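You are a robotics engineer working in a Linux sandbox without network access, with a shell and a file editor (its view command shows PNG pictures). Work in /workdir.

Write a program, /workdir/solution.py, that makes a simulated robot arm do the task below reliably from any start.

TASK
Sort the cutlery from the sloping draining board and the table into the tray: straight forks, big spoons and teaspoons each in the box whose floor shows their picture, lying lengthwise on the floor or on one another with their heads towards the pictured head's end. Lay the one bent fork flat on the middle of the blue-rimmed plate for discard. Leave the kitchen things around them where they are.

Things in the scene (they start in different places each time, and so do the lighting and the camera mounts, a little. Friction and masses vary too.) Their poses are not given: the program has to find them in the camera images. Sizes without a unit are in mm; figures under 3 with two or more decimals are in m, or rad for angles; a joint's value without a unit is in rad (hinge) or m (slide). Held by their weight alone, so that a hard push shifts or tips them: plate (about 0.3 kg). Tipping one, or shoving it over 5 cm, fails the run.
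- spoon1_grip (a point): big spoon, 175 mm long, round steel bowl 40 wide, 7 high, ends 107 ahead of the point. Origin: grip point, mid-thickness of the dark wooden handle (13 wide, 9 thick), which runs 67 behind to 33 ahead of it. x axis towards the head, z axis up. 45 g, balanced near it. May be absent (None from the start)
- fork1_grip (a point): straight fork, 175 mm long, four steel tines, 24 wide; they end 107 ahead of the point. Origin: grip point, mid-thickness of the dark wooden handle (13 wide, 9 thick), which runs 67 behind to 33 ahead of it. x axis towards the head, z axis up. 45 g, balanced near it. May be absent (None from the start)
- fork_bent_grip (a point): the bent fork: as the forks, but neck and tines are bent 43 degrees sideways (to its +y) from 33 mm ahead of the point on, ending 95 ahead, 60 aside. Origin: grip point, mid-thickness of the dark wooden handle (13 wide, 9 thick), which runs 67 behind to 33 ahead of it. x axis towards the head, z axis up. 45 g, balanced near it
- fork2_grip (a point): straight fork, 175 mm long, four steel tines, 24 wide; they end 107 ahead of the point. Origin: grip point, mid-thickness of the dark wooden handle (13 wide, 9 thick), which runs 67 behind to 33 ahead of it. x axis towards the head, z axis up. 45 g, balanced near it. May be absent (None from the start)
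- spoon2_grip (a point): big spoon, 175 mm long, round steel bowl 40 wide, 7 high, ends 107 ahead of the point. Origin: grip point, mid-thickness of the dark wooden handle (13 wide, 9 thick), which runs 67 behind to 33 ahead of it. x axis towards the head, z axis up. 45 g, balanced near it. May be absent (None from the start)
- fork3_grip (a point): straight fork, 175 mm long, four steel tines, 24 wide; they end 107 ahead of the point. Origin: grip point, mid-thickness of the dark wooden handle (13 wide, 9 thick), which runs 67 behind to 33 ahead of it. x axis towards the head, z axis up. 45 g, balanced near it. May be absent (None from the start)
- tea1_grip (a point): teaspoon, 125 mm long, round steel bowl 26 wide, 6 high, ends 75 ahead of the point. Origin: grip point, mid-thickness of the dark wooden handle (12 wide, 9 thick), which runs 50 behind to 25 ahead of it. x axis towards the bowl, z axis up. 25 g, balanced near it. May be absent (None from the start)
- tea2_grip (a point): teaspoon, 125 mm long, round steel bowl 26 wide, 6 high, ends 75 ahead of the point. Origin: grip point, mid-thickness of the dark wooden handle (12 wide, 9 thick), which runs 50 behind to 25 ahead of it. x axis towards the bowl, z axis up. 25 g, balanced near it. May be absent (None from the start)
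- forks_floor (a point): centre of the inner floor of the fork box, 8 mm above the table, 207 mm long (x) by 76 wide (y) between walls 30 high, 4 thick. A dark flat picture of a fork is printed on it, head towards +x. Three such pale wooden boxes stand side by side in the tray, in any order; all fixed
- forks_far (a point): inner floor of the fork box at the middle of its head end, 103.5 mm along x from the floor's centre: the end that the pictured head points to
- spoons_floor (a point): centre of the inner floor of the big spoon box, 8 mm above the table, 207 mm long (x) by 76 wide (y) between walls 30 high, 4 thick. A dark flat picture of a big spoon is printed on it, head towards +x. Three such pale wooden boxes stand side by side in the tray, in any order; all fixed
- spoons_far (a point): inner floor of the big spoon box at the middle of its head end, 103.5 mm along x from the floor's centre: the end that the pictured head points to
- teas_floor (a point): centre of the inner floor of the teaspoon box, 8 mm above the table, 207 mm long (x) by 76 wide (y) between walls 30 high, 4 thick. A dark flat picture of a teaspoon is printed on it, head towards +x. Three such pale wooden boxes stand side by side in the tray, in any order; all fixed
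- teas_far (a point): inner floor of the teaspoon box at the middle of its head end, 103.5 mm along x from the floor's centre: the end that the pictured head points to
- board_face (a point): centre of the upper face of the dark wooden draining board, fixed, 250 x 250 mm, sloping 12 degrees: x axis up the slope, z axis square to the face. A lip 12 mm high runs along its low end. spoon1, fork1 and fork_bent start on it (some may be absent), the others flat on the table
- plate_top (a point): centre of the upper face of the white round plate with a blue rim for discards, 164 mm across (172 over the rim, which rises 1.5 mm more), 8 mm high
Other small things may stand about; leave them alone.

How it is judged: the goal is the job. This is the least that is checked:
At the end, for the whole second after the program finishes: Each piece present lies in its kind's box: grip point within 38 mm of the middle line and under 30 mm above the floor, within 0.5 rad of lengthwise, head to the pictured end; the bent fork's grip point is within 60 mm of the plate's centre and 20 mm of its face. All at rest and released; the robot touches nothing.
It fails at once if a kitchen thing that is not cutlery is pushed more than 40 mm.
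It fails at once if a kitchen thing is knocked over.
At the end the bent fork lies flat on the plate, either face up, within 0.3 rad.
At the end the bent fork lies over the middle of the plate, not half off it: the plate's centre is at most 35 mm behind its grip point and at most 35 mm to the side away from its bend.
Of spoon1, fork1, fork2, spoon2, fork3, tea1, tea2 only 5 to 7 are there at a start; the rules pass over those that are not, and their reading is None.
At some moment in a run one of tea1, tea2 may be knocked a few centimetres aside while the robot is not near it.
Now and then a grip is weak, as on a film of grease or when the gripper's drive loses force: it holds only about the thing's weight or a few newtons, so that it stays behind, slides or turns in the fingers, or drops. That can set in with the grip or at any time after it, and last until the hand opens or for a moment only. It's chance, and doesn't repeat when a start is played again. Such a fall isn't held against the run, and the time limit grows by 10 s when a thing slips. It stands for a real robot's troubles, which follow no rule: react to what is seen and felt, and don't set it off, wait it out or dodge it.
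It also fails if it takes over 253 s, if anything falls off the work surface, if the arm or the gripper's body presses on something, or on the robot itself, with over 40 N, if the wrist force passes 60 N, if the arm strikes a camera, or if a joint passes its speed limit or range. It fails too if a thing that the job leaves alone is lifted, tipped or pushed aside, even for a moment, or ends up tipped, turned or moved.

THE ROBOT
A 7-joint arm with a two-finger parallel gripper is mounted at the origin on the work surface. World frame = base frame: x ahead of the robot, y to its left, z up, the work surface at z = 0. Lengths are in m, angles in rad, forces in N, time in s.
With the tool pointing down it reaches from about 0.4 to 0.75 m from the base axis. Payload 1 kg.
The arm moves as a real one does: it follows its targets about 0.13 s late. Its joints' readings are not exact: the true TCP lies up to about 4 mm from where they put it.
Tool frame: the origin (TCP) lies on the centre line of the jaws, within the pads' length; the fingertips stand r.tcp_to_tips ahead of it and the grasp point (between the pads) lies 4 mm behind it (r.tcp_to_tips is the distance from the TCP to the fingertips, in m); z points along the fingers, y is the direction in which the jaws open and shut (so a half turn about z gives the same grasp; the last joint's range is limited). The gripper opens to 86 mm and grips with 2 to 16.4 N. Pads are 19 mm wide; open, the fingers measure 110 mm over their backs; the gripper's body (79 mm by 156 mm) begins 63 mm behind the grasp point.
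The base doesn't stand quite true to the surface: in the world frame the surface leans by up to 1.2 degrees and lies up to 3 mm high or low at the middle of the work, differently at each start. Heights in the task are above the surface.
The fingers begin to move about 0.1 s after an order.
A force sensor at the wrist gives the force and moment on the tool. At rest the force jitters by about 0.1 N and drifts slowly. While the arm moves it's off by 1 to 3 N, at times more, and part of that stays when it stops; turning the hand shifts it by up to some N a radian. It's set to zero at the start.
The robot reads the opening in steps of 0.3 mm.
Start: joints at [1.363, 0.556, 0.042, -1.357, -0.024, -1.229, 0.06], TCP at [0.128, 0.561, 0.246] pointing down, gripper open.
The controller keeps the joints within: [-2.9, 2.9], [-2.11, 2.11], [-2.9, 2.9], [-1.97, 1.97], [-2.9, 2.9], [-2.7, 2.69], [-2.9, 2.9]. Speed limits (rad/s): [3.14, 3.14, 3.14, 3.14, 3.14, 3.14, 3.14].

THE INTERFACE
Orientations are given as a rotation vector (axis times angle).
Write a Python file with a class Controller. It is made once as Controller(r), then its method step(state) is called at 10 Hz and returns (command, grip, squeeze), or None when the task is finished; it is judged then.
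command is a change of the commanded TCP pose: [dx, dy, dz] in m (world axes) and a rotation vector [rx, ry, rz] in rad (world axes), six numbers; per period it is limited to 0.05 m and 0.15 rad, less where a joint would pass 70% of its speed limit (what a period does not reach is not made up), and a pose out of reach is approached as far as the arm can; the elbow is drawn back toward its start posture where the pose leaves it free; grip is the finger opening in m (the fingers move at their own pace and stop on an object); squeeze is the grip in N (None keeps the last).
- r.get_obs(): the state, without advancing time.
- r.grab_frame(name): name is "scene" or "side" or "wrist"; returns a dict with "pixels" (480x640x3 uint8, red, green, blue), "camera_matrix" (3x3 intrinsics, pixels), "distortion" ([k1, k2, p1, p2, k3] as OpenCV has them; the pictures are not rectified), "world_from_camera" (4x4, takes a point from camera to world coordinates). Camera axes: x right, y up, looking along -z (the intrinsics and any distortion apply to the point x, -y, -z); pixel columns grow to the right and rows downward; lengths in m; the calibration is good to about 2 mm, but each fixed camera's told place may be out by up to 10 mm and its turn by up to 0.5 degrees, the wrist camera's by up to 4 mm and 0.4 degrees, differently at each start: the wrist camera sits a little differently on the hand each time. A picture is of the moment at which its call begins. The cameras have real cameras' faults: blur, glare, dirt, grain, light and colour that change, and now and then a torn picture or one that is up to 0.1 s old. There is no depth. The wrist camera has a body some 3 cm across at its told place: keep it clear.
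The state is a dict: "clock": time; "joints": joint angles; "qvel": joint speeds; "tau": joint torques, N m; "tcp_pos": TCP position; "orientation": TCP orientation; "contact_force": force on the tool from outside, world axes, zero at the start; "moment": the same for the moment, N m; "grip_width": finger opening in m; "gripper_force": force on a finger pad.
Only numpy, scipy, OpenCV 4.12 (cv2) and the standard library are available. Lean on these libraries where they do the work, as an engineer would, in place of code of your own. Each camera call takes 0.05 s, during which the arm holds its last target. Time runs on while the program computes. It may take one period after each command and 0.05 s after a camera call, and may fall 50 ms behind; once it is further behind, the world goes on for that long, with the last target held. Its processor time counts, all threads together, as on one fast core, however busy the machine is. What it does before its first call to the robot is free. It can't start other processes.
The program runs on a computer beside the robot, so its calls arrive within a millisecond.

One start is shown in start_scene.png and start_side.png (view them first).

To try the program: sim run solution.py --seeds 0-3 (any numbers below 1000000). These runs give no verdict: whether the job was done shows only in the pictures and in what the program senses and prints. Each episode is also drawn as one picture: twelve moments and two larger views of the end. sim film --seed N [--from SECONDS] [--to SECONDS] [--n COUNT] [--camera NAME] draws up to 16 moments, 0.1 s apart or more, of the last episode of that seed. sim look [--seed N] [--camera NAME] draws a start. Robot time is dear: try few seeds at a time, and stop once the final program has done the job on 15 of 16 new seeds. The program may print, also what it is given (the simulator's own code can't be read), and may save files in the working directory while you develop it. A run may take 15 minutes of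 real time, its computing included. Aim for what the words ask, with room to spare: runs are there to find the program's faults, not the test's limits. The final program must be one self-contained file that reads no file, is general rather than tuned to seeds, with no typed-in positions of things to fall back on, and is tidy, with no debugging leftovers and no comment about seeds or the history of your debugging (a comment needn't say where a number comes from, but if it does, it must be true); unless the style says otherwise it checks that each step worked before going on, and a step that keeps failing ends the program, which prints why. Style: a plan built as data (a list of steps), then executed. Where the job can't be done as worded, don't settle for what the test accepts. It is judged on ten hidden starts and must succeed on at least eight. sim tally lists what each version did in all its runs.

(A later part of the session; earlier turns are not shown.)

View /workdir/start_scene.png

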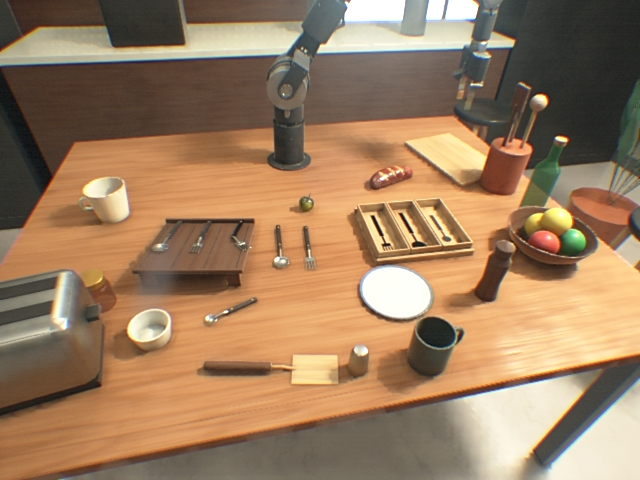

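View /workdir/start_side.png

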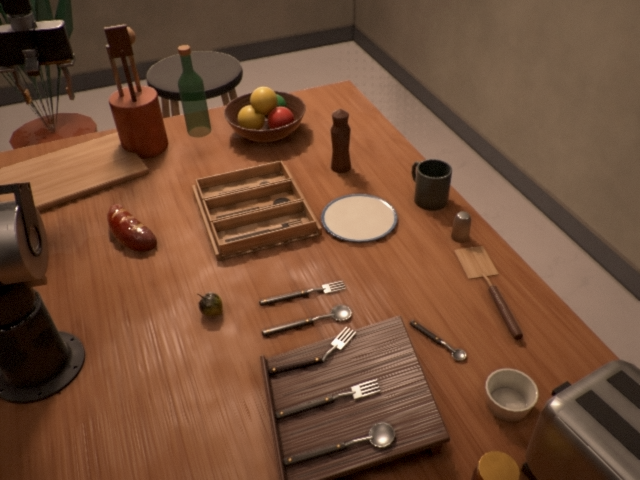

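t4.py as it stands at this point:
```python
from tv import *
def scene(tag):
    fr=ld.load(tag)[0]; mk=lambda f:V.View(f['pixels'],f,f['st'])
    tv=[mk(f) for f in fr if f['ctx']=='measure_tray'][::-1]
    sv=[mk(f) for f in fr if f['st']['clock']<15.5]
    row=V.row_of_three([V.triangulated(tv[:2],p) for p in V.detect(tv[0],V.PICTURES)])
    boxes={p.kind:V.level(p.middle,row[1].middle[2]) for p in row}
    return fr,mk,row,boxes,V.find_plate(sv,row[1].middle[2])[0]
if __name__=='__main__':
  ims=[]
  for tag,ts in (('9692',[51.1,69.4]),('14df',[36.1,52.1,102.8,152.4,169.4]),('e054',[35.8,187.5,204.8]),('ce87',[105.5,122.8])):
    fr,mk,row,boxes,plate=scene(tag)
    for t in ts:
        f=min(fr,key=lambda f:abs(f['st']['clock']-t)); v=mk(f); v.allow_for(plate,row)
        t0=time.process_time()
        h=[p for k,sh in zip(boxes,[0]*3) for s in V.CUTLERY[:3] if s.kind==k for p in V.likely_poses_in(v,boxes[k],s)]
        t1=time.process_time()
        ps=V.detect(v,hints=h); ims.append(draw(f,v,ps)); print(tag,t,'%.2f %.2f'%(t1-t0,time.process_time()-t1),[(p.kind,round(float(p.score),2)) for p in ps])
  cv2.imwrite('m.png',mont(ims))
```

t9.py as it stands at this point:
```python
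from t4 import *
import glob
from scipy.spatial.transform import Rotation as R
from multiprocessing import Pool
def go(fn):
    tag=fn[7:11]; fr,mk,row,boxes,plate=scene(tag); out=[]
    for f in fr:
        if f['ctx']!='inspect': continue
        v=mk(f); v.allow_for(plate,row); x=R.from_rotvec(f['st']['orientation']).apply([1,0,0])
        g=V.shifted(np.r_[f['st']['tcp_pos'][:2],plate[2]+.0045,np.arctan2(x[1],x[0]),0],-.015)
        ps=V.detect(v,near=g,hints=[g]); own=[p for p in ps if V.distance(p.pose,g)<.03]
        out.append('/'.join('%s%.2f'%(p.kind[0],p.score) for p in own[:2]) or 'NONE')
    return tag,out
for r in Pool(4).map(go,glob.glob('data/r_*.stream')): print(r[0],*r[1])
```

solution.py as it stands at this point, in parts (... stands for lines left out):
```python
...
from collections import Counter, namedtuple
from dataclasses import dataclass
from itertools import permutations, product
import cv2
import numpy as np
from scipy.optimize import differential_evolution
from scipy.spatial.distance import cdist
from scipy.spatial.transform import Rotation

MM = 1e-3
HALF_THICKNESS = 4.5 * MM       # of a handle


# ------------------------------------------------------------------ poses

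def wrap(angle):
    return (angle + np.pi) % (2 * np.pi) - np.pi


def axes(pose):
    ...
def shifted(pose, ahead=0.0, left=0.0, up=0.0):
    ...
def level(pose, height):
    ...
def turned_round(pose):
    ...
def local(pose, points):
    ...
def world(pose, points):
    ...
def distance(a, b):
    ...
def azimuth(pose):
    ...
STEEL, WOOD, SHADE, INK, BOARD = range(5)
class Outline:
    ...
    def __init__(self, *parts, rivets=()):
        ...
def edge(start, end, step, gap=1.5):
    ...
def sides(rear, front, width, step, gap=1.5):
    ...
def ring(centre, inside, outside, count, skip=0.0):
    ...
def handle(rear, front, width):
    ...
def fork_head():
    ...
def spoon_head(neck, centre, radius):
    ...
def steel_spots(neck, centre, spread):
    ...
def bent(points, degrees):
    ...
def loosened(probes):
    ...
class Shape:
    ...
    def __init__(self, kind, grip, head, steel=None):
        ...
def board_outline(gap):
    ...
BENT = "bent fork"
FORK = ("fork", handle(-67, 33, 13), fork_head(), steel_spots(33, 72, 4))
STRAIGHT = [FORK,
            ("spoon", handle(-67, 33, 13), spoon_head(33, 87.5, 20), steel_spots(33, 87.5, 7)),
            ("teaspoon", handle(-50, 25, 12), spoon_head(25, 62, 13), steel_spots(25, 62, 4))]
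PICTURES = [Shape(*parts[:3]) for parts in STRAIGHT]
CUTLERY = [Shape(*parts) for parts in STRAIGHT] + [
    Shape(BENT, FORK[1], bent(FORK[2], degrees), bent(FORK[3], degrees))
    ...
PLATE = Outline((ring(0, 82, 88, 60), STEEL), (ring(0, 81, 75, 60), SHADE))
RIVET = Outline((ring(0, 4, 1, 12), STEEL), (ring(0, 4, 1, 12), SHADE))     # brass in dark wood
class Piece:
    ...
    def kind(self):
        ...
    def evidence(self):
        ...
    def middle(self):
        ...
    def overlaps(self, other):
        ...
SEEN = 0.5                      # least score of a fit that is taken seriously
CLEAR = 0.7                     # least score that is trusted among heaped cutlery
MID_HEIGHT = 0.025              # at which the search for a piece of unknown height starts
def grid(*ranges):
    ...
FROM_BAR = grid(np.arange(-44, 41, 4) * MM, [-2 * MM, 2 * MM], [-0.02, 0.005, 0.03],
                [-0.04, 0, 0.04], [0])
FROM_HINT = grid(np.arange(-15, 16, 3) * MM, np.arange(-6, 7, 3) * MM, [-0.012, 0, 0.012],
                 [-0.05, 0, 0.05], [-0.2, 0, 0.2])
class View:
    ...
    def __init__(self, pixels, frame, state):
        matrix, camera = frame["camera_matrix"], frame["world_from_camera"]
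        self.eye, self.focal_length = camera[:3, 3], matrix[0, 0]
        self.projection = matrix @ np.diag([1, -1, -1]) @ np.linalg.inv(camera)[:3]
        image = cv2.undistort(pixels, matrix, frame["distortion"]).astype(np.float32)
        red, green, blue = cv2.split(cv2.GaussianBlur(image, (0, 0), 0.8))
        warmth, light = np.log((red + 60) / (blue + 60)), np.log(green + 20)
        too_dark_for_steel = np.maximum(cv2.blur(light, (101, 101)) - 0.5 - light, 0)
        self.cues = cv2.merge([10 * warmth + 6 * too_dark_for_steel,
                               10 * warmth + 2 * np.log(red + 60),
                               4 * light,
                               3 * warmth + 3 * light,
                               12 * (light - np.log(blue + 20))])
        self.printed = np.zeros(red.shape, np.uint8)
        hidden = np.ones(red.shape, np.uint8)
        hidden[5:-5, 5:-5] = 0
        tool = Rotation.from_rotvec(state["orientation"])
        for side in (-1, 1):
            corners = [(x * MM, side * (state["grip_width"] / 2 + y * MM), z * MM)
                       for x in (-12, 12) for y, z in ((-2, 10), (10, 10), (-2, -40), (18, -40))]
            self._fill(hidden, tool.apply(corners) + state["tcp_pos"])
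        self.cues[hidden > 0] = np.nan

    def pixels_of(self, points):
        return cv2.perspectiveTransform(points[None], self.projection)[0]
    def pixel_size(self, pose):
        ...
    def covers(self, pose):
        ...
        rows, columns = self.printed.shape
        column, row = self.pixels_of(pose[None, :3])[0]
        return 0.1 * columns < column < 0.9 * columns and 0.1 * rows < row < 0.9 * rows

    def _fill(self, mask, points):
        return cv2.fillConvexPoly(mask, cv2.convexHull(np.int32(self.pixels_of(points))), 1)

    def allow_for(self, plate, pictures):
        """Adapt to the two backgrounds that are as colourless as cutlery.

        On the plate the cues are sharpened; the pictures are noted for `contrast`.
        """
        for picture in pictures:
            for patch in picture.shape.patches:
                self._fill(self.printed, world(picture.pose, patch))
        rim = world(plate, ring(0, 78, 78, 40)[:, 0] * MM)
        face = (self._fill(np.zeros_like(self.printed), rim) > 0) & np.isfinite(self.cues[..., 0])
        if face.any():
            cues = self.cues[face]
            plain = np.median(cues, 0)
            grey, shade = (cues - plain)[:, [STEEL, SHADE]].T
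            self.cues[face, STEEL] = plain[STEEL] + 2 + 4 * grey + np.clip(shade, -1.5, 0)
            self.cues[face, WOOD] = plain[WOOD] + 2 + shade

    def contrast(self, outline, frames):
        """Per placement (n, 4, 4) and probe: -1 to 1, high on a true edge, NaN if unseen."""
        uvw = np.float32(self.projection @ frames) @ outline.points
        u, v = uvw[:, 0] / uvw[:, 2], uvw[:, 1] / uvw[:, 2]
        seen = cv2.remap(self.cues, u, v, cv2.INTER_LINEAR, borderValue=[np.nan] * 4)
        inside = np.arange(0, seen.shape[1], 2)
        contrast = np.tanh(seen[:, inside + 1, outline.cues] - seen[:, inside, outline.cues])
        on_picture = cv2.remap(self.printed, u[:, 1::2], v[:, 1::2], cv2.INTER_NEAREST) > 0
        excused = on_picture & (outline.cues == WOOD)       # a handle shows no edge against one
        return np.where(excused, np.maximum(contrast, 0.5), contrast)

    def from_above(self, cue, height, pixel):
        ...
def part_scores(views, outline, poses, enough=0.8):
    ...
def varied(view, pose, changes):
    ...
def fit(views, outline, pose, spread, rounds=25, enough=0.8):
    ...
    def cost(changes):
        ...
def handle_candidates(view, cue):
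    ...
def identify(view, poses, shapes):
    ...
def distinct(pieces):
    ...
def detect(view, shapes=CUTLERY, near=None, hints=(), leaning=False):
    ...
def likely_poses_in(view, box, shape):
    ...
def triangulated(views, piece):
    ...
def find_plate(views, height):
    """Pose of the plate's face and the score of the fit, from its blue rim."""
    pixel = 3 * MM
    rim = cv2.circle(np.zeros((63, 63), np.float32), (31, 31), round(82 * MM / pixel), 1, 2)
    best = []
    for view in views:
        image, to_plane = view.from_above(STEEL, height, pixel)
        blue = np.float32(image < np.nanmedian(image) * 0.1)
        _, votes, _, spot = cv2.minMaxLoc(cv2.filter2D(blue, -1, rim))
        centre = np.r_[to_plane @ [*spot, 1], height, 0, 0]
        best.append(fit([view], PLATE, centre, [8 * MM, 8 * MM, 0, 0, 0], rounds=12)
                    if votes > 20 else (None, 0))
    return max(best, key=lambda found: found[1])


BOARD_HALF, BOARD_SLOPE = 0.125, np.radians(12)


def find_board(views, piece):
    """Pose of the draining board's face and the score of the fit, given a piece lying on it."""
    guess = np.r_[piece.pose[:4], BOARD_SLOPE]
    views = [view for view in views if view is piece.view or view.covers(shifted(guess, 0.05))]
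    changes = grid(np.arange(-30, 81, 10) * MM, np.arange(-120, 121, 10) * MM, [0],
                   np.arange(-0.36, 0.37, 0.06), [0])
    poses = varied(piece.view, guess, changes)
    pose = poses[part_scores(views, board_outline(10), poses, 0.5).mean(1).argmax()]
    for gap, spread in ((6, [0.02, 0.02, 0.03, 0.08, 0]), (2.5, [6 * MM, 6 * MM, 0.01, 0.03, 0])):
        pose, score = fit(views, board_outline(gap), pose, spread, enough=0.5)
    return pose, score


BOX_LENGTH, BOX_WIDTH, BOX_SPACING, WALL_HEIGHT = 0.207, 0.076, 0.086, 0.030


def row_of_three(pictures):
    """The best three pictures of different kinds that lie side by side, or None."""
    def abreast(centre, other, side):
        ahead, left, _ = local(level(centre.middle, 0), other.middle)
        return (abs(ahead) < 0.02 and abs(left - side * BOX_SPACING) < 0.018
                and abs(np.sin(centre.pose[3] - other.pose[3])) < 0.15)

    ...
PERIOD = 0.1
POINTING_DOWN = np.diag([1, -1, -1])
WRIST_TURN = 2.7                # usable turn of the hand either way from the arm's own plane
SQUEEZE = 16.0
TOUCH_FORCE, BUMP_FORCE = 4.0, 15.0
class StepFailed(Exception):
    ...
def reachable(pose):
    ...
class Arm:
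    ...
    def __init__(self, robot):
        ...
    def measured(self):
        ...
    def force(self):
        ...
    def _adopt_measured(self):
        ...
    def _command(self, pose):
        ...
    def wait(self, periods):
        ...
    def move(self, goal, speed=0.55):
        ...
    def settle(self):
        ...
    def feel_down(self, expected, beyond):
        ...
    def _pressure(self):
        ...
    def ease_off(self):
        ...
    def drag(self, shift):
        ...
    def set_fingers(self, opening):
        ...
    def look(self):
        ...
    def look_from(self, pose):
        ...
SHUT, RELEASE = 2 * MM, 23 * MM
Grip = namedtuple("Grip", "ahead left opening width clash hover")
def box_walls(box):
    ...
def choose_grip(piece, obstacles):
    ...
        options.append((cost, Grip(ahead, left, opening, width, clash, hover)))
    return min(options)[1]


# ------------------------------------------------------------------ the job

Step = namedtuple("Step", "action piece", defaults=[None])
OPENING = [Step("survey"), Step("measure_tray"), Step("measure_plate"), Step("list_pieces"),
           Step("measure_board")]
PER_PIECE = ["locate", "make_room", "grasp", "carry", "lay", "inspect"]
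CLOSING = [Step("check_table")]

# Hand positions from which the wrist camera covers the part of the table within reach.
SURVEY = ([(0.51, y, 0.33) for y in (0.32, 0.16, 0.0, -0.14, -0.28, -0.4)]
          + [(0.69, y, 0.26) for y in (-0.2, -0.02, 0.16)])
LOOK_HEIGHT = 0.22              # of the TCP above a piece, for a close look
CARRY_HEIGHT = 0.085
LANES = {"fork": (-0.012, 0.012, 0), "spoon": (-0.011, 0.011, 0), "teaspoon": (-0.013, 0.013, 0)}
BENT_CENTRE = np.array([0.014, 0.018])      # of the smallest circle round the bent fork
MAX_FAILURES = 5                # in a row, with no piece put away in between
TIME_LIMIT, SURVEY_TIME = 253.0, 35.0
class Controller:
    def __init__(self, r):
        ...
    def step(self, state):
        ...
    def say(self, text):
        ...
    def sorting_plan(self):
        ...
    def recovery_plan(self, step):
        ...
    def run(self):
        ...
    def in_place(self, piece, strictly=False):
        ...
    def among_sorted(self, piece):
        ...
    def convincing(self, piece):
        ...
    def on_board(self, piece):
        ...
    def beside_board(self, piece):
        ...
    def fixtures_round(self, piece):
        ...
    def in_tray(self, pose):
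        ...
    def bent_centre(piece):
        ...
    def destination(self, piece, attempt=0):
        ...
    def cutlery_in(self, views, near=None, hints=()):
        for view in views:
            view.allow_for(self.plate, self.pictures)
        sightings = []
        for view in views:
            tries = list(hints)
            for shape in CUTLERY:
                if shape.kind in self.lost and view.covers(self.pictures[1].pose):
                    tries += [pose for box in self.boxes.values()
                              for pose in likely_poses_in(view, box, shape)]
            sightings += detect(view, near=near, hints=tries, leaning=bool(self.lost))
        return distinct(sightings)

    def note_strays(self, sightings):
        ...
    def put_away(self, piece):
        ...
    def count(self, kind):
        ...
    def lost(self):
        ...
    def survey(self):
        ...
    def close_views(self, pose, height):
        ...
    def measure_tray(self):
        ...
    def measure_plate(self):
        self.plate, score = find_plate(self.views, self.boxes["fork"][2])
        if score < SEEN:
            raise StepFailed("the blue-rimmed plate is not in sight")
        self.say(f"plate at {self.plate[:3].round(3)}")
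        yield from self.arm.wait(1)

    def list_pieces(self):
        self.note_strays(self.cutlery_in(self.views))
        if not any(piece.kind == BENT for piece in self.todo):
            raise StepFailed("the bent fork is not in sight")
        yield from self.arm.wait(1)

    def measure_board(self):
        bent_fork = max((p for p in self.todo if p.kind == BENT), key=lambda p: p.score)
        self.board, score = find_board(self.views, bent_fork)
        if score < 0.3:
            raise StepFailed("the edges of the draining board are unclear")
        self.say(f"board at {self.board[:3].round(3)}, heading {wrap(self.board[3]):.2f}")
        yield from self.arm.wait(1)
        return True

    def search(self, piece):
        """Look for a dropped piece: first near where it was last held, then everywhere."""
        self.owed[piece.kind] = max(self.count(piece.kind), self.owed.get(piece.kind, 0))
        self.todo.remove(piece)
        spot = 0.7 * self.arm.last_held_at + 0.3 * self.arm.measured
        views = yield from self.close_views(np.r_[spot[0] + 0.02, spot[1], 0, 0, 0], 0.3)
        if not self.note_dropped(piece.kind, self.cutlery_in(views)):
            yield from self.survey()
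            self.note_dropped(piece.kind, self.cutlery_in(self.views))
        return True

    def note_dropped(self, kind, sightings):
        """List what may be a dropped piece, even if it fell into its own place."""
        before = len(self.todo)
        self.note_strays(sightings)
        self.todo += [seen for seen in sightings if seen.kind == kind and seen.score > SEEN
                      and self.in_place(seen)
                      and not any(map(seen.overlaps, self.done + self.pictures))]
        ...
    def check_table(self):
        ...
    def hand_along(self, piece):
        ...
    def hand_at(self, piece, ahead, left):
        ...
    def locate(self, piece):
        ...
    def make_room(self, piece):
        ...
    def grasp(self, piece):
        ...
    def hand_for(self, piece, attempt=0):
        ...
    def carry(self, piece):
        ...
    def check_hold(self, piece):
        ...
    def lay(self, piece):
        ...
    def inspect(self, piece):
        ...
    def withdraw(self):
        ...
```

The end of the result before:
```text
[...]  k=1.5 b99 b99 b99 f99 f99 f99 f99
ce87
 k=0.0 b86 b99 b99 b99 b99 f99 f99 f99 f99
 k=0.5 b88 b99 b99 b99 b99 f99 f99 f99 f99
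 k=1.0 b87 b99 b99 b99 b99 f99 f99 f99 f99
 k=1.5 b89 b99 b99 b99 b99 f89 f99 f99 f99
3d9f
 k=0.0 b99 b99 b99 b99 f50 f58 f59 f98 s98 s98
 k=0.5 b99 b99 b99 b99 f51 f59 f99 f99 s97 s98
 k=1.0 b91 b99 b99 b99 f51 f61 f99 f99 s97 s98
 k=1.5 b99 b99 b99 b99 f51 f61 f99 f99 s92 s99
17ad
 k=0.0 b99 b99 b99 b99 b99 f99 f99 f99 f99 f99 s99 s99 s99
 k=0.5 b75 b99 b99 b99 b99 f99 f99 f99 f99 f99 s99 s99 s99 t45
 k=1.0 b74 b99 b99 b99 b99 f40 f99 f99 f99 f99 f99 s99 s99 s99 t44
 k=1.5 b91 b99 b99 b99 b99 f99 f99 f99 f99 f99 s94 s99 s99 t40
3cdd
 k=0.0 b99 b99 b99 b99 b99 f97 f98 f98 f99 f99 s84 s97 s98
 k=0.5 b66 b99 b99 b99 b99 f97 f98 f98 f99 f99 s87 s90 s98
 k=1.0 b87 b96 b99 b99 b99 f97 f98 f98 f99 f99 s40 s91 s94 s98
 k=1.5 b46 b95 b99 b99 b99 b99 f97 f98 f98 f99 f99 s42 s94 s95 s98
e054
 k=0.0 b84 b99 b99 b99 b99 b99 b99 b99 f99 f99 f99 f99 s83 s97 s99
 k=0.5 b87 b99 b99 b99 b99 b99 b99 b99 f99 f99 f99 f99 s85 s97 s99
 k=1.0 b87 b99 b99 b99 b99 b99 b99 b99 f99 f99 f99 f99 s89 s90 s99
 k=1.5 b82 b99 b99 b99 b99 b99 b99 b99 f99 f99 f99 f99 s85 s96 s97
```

```bash
cd /workdir && cat ed.py && cat > e1.py <<'E'
exec(open('ed.py').read())
rep('''        self.cues[hidden > 0] = np.nan

''','''        self.cues[hidden > 0] = np.nan
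        self._plain_cues = self.cues

''')
between('''    def allow_for(self, plate, pictures):''','''    def contrast(self''','''    def _inside(self, points):
        """Mask of what shows of the convex patch round some points."""
        return (self._fill(np.zeros_like(self.printed), points) > 0) & ~np.isnan(self.cues[..., 0])

    def allow_for(self, plate, pictures, board):
        """Adapt to the backgrounds that have little more colour than cutlery.

        On the white plate the cues are sharpened, on the dark board steel is told by its
        brightness too, and the pictures are noted for `contrast`. A board that has not been
        found yet may be anywhere.
        """
        self.cues = self._plain_cues.copy()
        for picture in pictures:
            for patch in picture.shape.patches:
                self._fill(self.printed, world(picture.pose, patch))
        if board is None:
            self.cues[..., STEEL] -= self.cues[..., SHADE]
        elif (face := self._inside(world(board, grid([-1, 1], [-1, 1]) * BOARD_HALF))).any():
            shade = self.cues[face, SHADE]
            self.cues[face, STEEL] -= shade - np.median(shade)
        if (face := self._inside(world(plate, ring(0, 78, 78, 40)[:, 0] * MM))).any():
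            cues = self.cues[face]
            plain = np.median(cues, 0)
            grey, shade = (cues - plain)[:, [STEEL, SHADE]].T
            self.cues[face, STEEL] = plain[STEEL] + 2 + 4 * grey + np.clip(shade, -1.5, 0)
            self.cues[face, WOOD] = plain[WOOD] + 2 + shade

''')
rep('''BOARD_HALF, BOARD_SLOPE = 0.125, np.radians(12)


''','')
rep('''HALF_THICKNESS = 4.5 * MM       # of a handle
''','''HALF_THICKNESS = 4.5 * MM       # of a handle
BOARD_HALF, BOARD_SLOPE = 0.125, np.radians(12)
BOX_LENGTH, BOX_WIDTH, BOX_SPACING, WALL_HEIGHT = 0.207, 0.076, 0.086, 0.030
''')
rep('''BOX_LENGTH, BOX_WIDTH, BOX_SPACING, WALL_HEIGHT = 0.207, 0.076, 0.086, 0.030


def row''','''def row''')
rep('''Step("list_pieces"),
           Step("measure_board")]''','''Step("measure_board"),
           Step("list_pieces")]''')
between('''    def list_pieces(self):''','''    def search(self''','''    def measure_board(self):
        """Find the board by its edges, starting from the bent fork, which lies on it."""
        forks = []
        for view in self.views:
            view.allow_for(self.plate, self.pictures, None)
            forks += detect(view, [shape for shape in CUTLERY if shape.kind == BENT])
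        if not forks:
            raise StepFailed("the bent fork is not in sight")
        self.board, score = find_board(self.views, max(forks, key=lambda fork: fork.score))
        if score < 0.3:
            raise StepFailed("the edges of the draining board are unclear")
        self.say(f"board at {self.board[:3].round(3)}, heading {wrap(self.board[3]):.2f}")
        yield from self.arm.wait(1)

    def list_pieces(self):
        self.note_strays(self.cutlery_in(self.views))
        if not any(piece.kind == BENT for piece in self.todo):
            raise StepFailed("the bent fork is not among the pieces seen")
        yield from self.arm.wait(1)
        return True

''')
rep('''        for view in views:
            view.allow_for(self.plate, self.pictures)
        sightings = []
        for view in views:
''','''        sightings = []
        for view in views:
            view.allow_for(self.plate, self.pictures, self.board)
''')
save()
E
python3 e1.py; grep -n "allow_for" solution.py; python3 --version
cat > t11.py <<'E'
from t4 import *
import glob
from multiprocessing import Pool
np.set_printoptions(suppress=True,precision=3)
def full(tag):
    fr,mk,row,boxes,plate=scene(tag); sv=[mk(f) for f in fr if f['st']['clock']<15.5 and f['ctx']=='survey']
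    t0=time.process_time(); forks=[]
    for v in sv: v.allow_for(plate,row,None); forks+=V.detect(v,V.CUTLERY[3:])
    forks.sort(key=lambda p:-p.score); board,sc=V.find_board(sv,forks[0])
    return fr,mk,row,boxes,plate,board,sv,(sc,time.process_time()-t0,[(round(float(p.score),2),*p.pose[:2].round(2).tolist()) for p in forks[:5]])
def go(fn):
    tag=fn[7:11]; fr,mk,row,boxes,plate,board,sv,info=full(tag)
    ps=[]
    for v in sv: v.allow_for(plate,row,board); ps+=V.detect(v)
    return tag,board,info,'\n    ',[(p.kind,round(float(p.score),2)) for p in V.distinct(ps)]
if __name__=='__main__':
  for r in Pool(4).map(go,glob.glob('data/r_*.stream')): print(*r)
E
python3 t11.py
```

```text
s=open('solution.py').read()
def rep(a,b):
    global s
    assert s.count(a)==1,(s.count(a),a)
    s=s.replace(a,b)
def between(a,b,new):
    global s
    i=s.index(a); j=s.index(b,i) if b else len(s); s=s[:i]+new+s[j:]
def save(): open('solution.py','w').write(s)
292:    def allow_for(self, plate, pictures, board):
851:            view.allow_for(self.plate, self.pictures, self.board)
948:            view.allow_for(self.plate, self.pictures, None)
1015:            views[1].allow_for(self.plate, self.pictures)
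Python 3.13.15
17d2 [ 0.471 -0.312  0.038  6.279  0.209] (np.float32(0.84155744), 3.100933109, [(1.0, 0.4, -0.33), (0.89, 0.41, -0.31), (0.75, 0.42, -0.31)]) 
     [('bent fork', 1.0), ('fork', 1.0), ('fork', 0.99), ('spoon', 0.99), ('fork', 0.99), ('spoon', 0.98), ('bent fork', 0.89), ('teaspoon', 0.99), ('spoon', 0.77), ('teaspoon', 0.95), ('teaspoon', 0.79), ('fork', 0.47)]
7f4a [ 0.476 -0.303  0.034  6.139  0.209] (np.float32(0.8908385), 3.179029839, [(1.0, 0.46, -0.22), (1.0, 0.46, -0.22), (1.0, 0.45, -0.21)]) 
     [('bent fork', 1.0), ('fork', 1.0), ('fork', 1.0), ('fork', 1.0), ('spoon', 1.0), ('spoon', 0.99), ('teaspoon', 0.97), ('spoon', 0.57), ('spoon', 0.4), ('teaspoon', 0.47)]
9692 [ 0.45  -0.29   0.036  0.1    0.209] (np.float32(0.8784309), 2.91117121, [(1.0, 0.4, -0.38), (0.85, 0.4, -0.38)]) 
     [('bent fork', 1.0), ('fork', 1.0), ('fork', 1.0), ('spoon', 0.98), ('spoon', 0.98), ('spoon', 0.94), ('teaspoon', 0.98), ('teaspoon', 0.9), ('fork', 0.61), ('teaspoon', 0.54)]
7fc3 [ 0.479 -0.31   0.035  6.354  0.209] (np.float32(0.93657804), 3.00921475, [(1.0, 0.42, -0.32), (1.0, 0.42, -0.31), (0.82, 0.42, -0.31)]) 
     [('bent fork', 1.0), ('fork', 1.0), ('fork', 0.99), ('fork', 0.99), ('spoon', 0.99), ('teaspoon', 0.98), ('teaspoon', 0.95), ('teaspoon', 0.75), ('spoon', 0.47), ('spoon', 0.43)]
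be7e [ 0.468 -0.294  0.029 -0.026  0.209] (np.float32(0.5893083), 3.3027720190000007, [(1.0, 0.45, -0.37), (1.0, 0.45, -0.37)]) 
     [('bent fork', 1.0), ('fork', 0.98), ('spoon', 0.96), ('fork', 0.96), ('spoon', 0.96), ('fork', 0.92), ('teaspoon', 0.84), ('teaspoon', 0.7), ('fork', 0.48), ('fork', 0.45)]
ce39 [ 0.45  -0.299  0.033 -0.019  0.209] (np.float32(0.50155663), 3.101487249, [(1.0, 0.43, -0.23), (1.0, 0.42, -0.22), (1.0, 0.43, -0.21)]) 
     [('bent fork', 1.0), ('fork', 1.0), ('fork', 1.0), ('fork', 1.0), ('spoon', 1.0), ('spoon', 0.94), ('spoon', 0.86), ('teaspoon', 0.96), ('spoon', 0.63), ('fork', 0.62)]
e72c [ 0.461 -0.295  0.036  6.156  0.209] (np.float32(0.6857505), 3.1250560689999993, [(0.96, 0.41, -0.2), (0.87, 0.42, -0.21), (0.79, 0.42, -0.21), (0.47, 0.41, -0.21), (0.44, 0.6, 0.16)]) 
     [('fork', 1.0), ('spoon', 1.0), ('fork', 0.99), ('fork', 0.99), ('spoon', 0.99), ('bent fork', 0.97), ('teaspoon', 0.46)]
14df [ 0.474 -0.307  0.033  6.157  0.209] (np.float32(0.94242764), 2.8291691100000005, [(1.0, 0.45, -0.3), (1.0, 0.45, -0.32), (1.0, 0.46, -0.31)]) 
     [('bent fork', 1.0), ('bent fork', 1.0), ('fork', 1.0), ('fork', 1.0), ('fork', 1.0), ('spoon', 1.0), ('spoon', 0.99), ('teaspoon', 0.99), ('teaspoon', 0.98), ('spoon', 0.7), ('fork', 0.64), ('spoon', 0.46), ('bent fork', 0.42)]
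c682 [ 0.456 -0.293  0.042  6.241  0.209] (np.float32(0.73538494), 2.95488937, [(1.0, 0.45, -0.21), (1.0, 0.44, -0.21), (1.0, 0.44, -0.21)]) 
     [('bent fork', 1.0), ('fork', 1.0), ('fork', 0.99), ('fork', 0.99), ('spoon', 0.98), ('teaspoon', 0.98), ('teaspoon', 0.93), ('fork', 0.61), ('spoon', 0.44), ('teaspoon', 0.53), ('teaspoon', 0.4)]
ce87 [ 0.479 -0.31   0.035  0.071  0.209] (np.float32(0.6448745), 2.673657630000001, [(1.0, 0.47, -0.4), (1.0, 0.47, -0.4)]) 
     [('bent fork', 1.0), ('fork', 1.0), ('fork', 1.0), ('spoon', 1.0), ('fork', 1.0), ('teaspoon', 0.99), ('spoon', 0.67), ('fork', 0.58)]
3d9f [ 0.454 -0.311  0.038  6.187  0.209] (np.float32(0.8570149), 1.9289772800000016, [(1.0, 0.43, -0.32), (1.0, 0.43, -0.31), (0.43, 0.45, -0.1)]) 
     [('bent fork', 1.0), ('fork', 0.99), ('fork', 0.99), ('spoon', 0.99), ('spoon', 0.98), ('teaspoon', 0.99), ('teaspoon', 0.98), ('fork', 0.51)]
17ad [ 0.459 -0.311  0.042  6.097  0.209] (np.float32(0.7298344), 2.7522459390000016, [(1.0, 0.44, -0.32), (1.0, 0.44, -0.31), (1.0, 0.43, -0.3), (0.41, 0.7, -0.19), (0.41, 0.47, 0.17)]) 
     [('bent fork', 1.0), ('fork', 1.0), ('spoon', 1.0), ('fork', 1.0), ('teaspoon', 0.99), ('teaspoon', 0.99), ('fork', 0.79), ('spoon', 0.77), ('teaspoon', 0.44)]
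3cdd [ 0.471 -0.299  0.03   6.093  0.209] (np.float32(0.46166828), 2.750247008999999, [(1.0, 0.44, -0.38), (0.97, 0.44, -0.38), (0.48, 0.46, -0.21), (0.43, 0.46, -0.22)]) 
     [('bent fork', 1.0), ('fork', 0.99), ('spoon', 0.99), ('fork', 0.99), ('fork', 0.99), ('spoon', 0.98), ('teaspoon', 0.91), ('fork', 0.41)]
e054 [ 0.485 -0.312  0.04   6.316  0.209] (np.float32(0.9388037), 2.9770810889999986, [(1.0, 0.42, -0.32), (1.0, 0.42, -0.31), (0.88, 0.43, -0.31)]) 
     [('bent fork', 1.0), ('fork', 1.0), ('fork', 1.0), ('fork', 1.0), ('spoon', 0.99), ('spoon', 0.99), ('spoon', 0.99), ('teaspoon', 0.99), ('teaspoon', 0.98)]
```

```bash
cd /workdir && cat > t12.py <<'E'
from t11 import *
def go(tag):
    fr,mk,row,boxes,plate,board,sv,info=full(tag); out=[]; ims=[]
    for b in (board+[5,0,0,0,0],board):
        ps=[]
        for v in sv: v.allow_for(plate,row,b); ps+=V.detect(v)
        ps=V.distinct(ps)
        out.append([(p.kind[0],round(float(p.score),2),*p.pose[:2].round(2).tolist()) for p in ps if p.score>.5 and (p.pose[1]<.12 or p.score>.7)])
    for p in ps:
        if .5<p.score<.93 and (p.pose[1]<.12 or p.score>.7): ims.append(draw(fr[sv.index(p.view)],p.view,[p]))
    return tag,out,ims
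ims=[]
for tag,out,im in Pool(4).map(go,[f[7:11] for f in glob.glob('data/r_*.stream')]):
    print(tag); print('  ',out[0]); print('  ',out[1]); ims+=im
cv2.imwrite('m.png',cv2.resize(mont(ims,4),None,fx=.75,fy=.75,interpolation=cv2.INTER_AREA))
E
python3 t12.py
```

View /workdir/m.png

```text
17d2
   [('b', 1.0, 0.41, -0.31), ('f', 1.0, 0.41, -0.4), ('f', 0.99, 0.46, 0.04), ('s', 0.99, 0.41, -0.24), ('f', 0.99, 0.46, -0.03), ('s', 0.98, 0.48, -0.1), ('t', 0.99, 0.68, -0.25), ('s', 0.77, 0.46, 0.34), ('t', 0.95, 0.68, -0.06), ('t', 0.79, 0.45, 0.25)]
   [('b', 1.0, 0.4, -0.33), ('f', 1.0, 0.41, -0.4), ('f', 0.99, 0.46, 0.04), ('s', 0.99, 0.41, -0.24), ('f', 0.99, 0.46, -0.03), ('s', 0.98, 0.48, -0.1), ('b', 0.89, 0.41, -0.31), ('t', 0.99, 0.68, -0.25), ('s', 0.77, 0.46, 0.34), ('t', 0.95, 0.68, -0.06), ('t', 0.79, 0.45, 0.25)]
7f4a
   [('b', 1.0, 0.46, -0.22), ('f', 1.0, 0.45, -0.31), ('f', 1.0, 0.49, 0.04), ('f', 1.0, 0.49, -0.1), ('s', 1.0, 0.48, -0.02), ('s', 0.99, 0.44, -0.38), ('t', 0.97, 0.68, -0.06)]
   [('b', 1.0, 0.47, -0.22), ('f', 1.0, 0.45, -0.31), ('f', 1.0, 0.49, 0.04), ('f', 1.0, 0.49, -0.1), ('s', 1.0, 0.48, -0.02), ('s', 0.99, 0.44, -0.39), ('t', 0.97, 0.68, -0.06)]
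9692
   [('b', 1.0, 0.4, -0.38), ('f', 1.0, 0.39, -0.31), ('f', 1.0, 0.45, -0.03), ('s', 0.98, 0.38, -0.22), ('s', 0.98, 0.48, -0.09), ('s', 0.94, 0.47, 0.16), ('t', 0.98, 0.67, -0.21), ('t', 0.9, 0.69, -0.05)]
   [('b', 1.0, 0.4, -0.38), ('f', 1.0, 0.39, -0.3), ('f', 1.0, 0.45, -0.03), ('s', 0.98, 0.48, -0.09), ('s', 0.98, 0.38, -0.22), ('s', 0.94, 0.47, 0.16), ('t', 0.98, 0.67, -0.21), ('t', 0.9, 0.69, -0.05)]
7fc3
   [('b', 1.0, 0.42, -0.31), ('f', 1.0, 0.42, -0.24), ('f', 0.99, 0.47, -0.02), ('f', 0.99, 0.47, -0.1), ('s', 0.99, 0.47, 0.04), ('t', 0.98, 0.69, -0.05), ('t', 0.95, 0.67, -0.24), ('t', 0.75, 0.48, 0.34)]
   [('b', 1.0, 0.42, -0.32), ('f', 1.0, 0.41, -0.24), ('f', 0.99, 0.47, -0.02), ('f', 0.99, 0.47, -0.1), ('s', 0.99, 0.47, 0.04), ('t', 0.98, 0.69, -0.05), ('t', 0.95, 0.67, -0.24), ('t', 0.75, 0.48, 0.34)]
be7e
   [('s', 0.96, 0.47, -0.1), ('f', 0.96, 0.47, 0.04), ('f', 0.92, 0.46, 0.19), ('t', 0.84, 0.67, -0.24), ('s', 0.61, 0.45, -0.21), ('t', 0.7, 0.45, 0.36), ('f', 0.55, 0.45, -0.3), ('s', 0.54, 0.47, -0.21), ('b', 0.51, 0.45, -0.37)]
   [('b', 1.0, 0.45, -0.37), ('f', 0.98, 0.45, -0.3), ('s', 0.96, 0.47, -0.1), ('f', 0.96, 0.47, 0.04), ('s', 0.96, 0.46, -0.22), ('f', 0.92, 0.46, 0.19), ('t', 0.84, 0.67, -0.24), ('t', 0.7, 0.45, 0.36)]
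ce39
   [('b', 1.0, 0.43, -0.23), ('f', 1.0, 0.45, -0.03), ('f', 1.0, 0.48, 0.03), ('s', 1.0, 0.44, -0.3), ('s', 1.0, 0.48, -0.11), ('f', 0.89, 0.43, -0.38), ('t', 0.96, 0.68, -0.23)]
   [('b', 1.0, 0.43, -0.23), ('f', 1.0, 0.43, -0.38), ('f', 1.0, 0.45, -0.03), ('f', 1.0, 0.48, 0.03), ('s', 1.0, 0.48, -0.11), ('s', 0.94, 0.42, -0.29), ('s', 0.86, 0.42, -0.32), ('t', 0.96, 0.68, -0.23)]
e72c
   [('b', 1.0, 0.41, -0.21), ('f', 1.0, 0.47, 0.04), ('s', 1.0, 0.39, -0.37), ('f', 0.99, 0.48, -0.03), ('f', 0.99, 0.4, -0.29), ('s', 0.99, 0.47, -0.1)]
   [('f', 1.0, 0.47, 0.04), ('s', 1.0, 0.39, -0.37), ('f', 0.99, 0.48, -0.03), ('f', 0.99, 0.4, -0.29), ('s', 0.99, 0.47, -0.1), ('b', 0.97, 0.41, -0.2)]
14df
   [('b', 1.0, 0.46, -0.31), ('f', 1.0, 0.47, -0.23), ('f', 1.0, 0.44, 0.04), ('f', 1.0, 0.45, -0.11), ('s', 1.0, 0.47, -0.03), ('s', 0.99, 0.45, -0.39), ('t', 0.99, 0.67, -0.05), ('t', 0.98, 0.67, -0.25), ('s', 0.7, 0.45, 0.35)]
   [('b', 1.0, 0.45, -0.3), ('b', 1.0, 0.45, -0.32), ('f', 1.0, 0.47, -0.23), ('f', 1.0, 0.44, 0.04), ('f', 1.0, 0.45, -0.11), ('s', 1.0, 0.47, -0.03), ('s', 0.99, 0.45, -0.39), ('t', 0.99, 0.67, -0.05), ('t', 0.98, 0.67, -0.25), ('s', 0.7, 0.45, 0.35)]
c682
   [('b', 1.0, 0.44, -0.22), ('f', 1.0, 0.43, -0.37), ('f', 0.99, 0.48, 0.04), ('f', 0.99, 0.48, -0.11), ('s', 0.98, 0.49, -0.03), ('t', 0.98, 0.67, -0.21), ('t', 0.93, 0.69, -0.06)]
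   [('b', 1.0, 0.44, -0.21), ('f', 1.0, 0.43, -0.37), ('f', 0.99, 0.48, 0.04), ('f', 0.99, 0.48, -0.11), ('s', 0.98, 0.49, -0.03), ('t', 0.98, 0.67, -0.21), ('t', 0.93, 0.69, -0.06)]
ce87
   [('b', 1.0, 0.47, -0.4), ('f', 1.0, 0.46, -0.31), ('f', 1.0, 0.49, -0.1), ('s', 1.0, 0.48, 0.04), ('f', 1.0, 0.47, -0.03), ('t', 0.99, 0.68, -0.07)]
   [('b', 1.0, 0.47, -0.4), ('f', 1.0, 0.47, -0.31), ('f', 1.0, 0.49, -0.1), ('s', 1.0, 0.48, 0.04), ('f', 1.0, 0.47, -0.03), ('t', 0.99, 0.68, -0.07)]
3d9f
   [('b', 1.0, 0.43, -0.31), ('f', 0.99, 0.46, -0.02), ('f', 0.99, 0.48, 0.04), ('s', 0.99, 0.45, -0.23), ('s', 0.98, 0.45, -0.1), ('t', 0.99, 0.68, -0.21), ('t', 0.98, 0.68, -0.05), ('f', 0.51, 0.43, -0.39)]
   [('b', 1.0, 0.43, -0.32), ('f', 0.99, 0.46, -0.02), ('f', 0.99, 0.48, 0.04), ('s', 0.99, 0.44, -0.23), ('s', 0.98, 0.45, -0.1), ('t', 0.99, 0.68, -0.21), ('t', 0.98, 0.68, -0.05), ('f', 0.51, 0.43, -0.39)]
17ad
   [('b', 1.0, 0.44, -0.31), ('f', 1.0, 0.42, -0.39), ('s', 1.0, 0.46, -0.23), ('f', 1.0, 0.47, 0.04), ('t', 0.99, 0.68, -0.22), ('t', 0.99, 0.68, -0.05), ('f', 0.79, 0.44, 0.33), ('s', 0.77, 0.45, 0.26)]
   [('b', 1.0, 0.44, -0.32), ('f', 1.0, 0.42, -0.39), ('s', 1.0, 0.46, -0.23), ('f', 1.0, 0.47, 0.04), ('t', 0.99, 0.68, -0.22), ('t', 0.99, 0.68, -0.05), ('f', 0.79, 0.44, 0.33), ('s', 0.77, 0.45, 0.26)]
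3cdd
   [('b', 1.0, 0.44, -0.38), ('f', 0.99, 0.46, -0.31), ('s', 0.99, 0.47, -0.22), ('f', 0.99, 0.48, 0.04), ('f', 0.99, 0.49, -0.03), ('s', 0.98, 0.48, -0.1), ('t', 0.91, 0.66, -0.22)]
   [('b', 1.0, 0.44, -0.38), ('f', 0.99, 0.46, -0.31), ('s', 0.99, 0.46, -0.22), ('f', 0.99, 0.48, 0.04), ('f', 0.99, 0.49, -0.03), ('s', 0.98, 0.48, -0.1), ('t', 0.91, 0.66, -0.22)]
e054
   [('b', 1.0, 0.42, -0.32), ('f', 1.0, 0.43, -0.4), ('f', 1.0, 0.45, -0.1), ('f', 1.0, 0.45, -0.02), ('s', 0.99, 0.48, 0.05), ('s', 0.99, 0.42, -0.24), ('t', 0.99, 0.68, -0.05), ('t', 0.98, 0.68, -0.21)]
   [('b', 1.0, 0.42, -0.32), ('f', 1.0, 0.43, -0.4), ('f', 1.0, 0.45, -0.1), ('f', 1.0, 0.45, -0.02), ('s', 0.99, 0.48, 0.05), ('s', 0.99, 0.42, -0.23), ('s', 0.99, 0.42, -0.24), ('t', 0.99, 0.68, -0.05), ('t', 0.98, 0.68, -0.21)]
```

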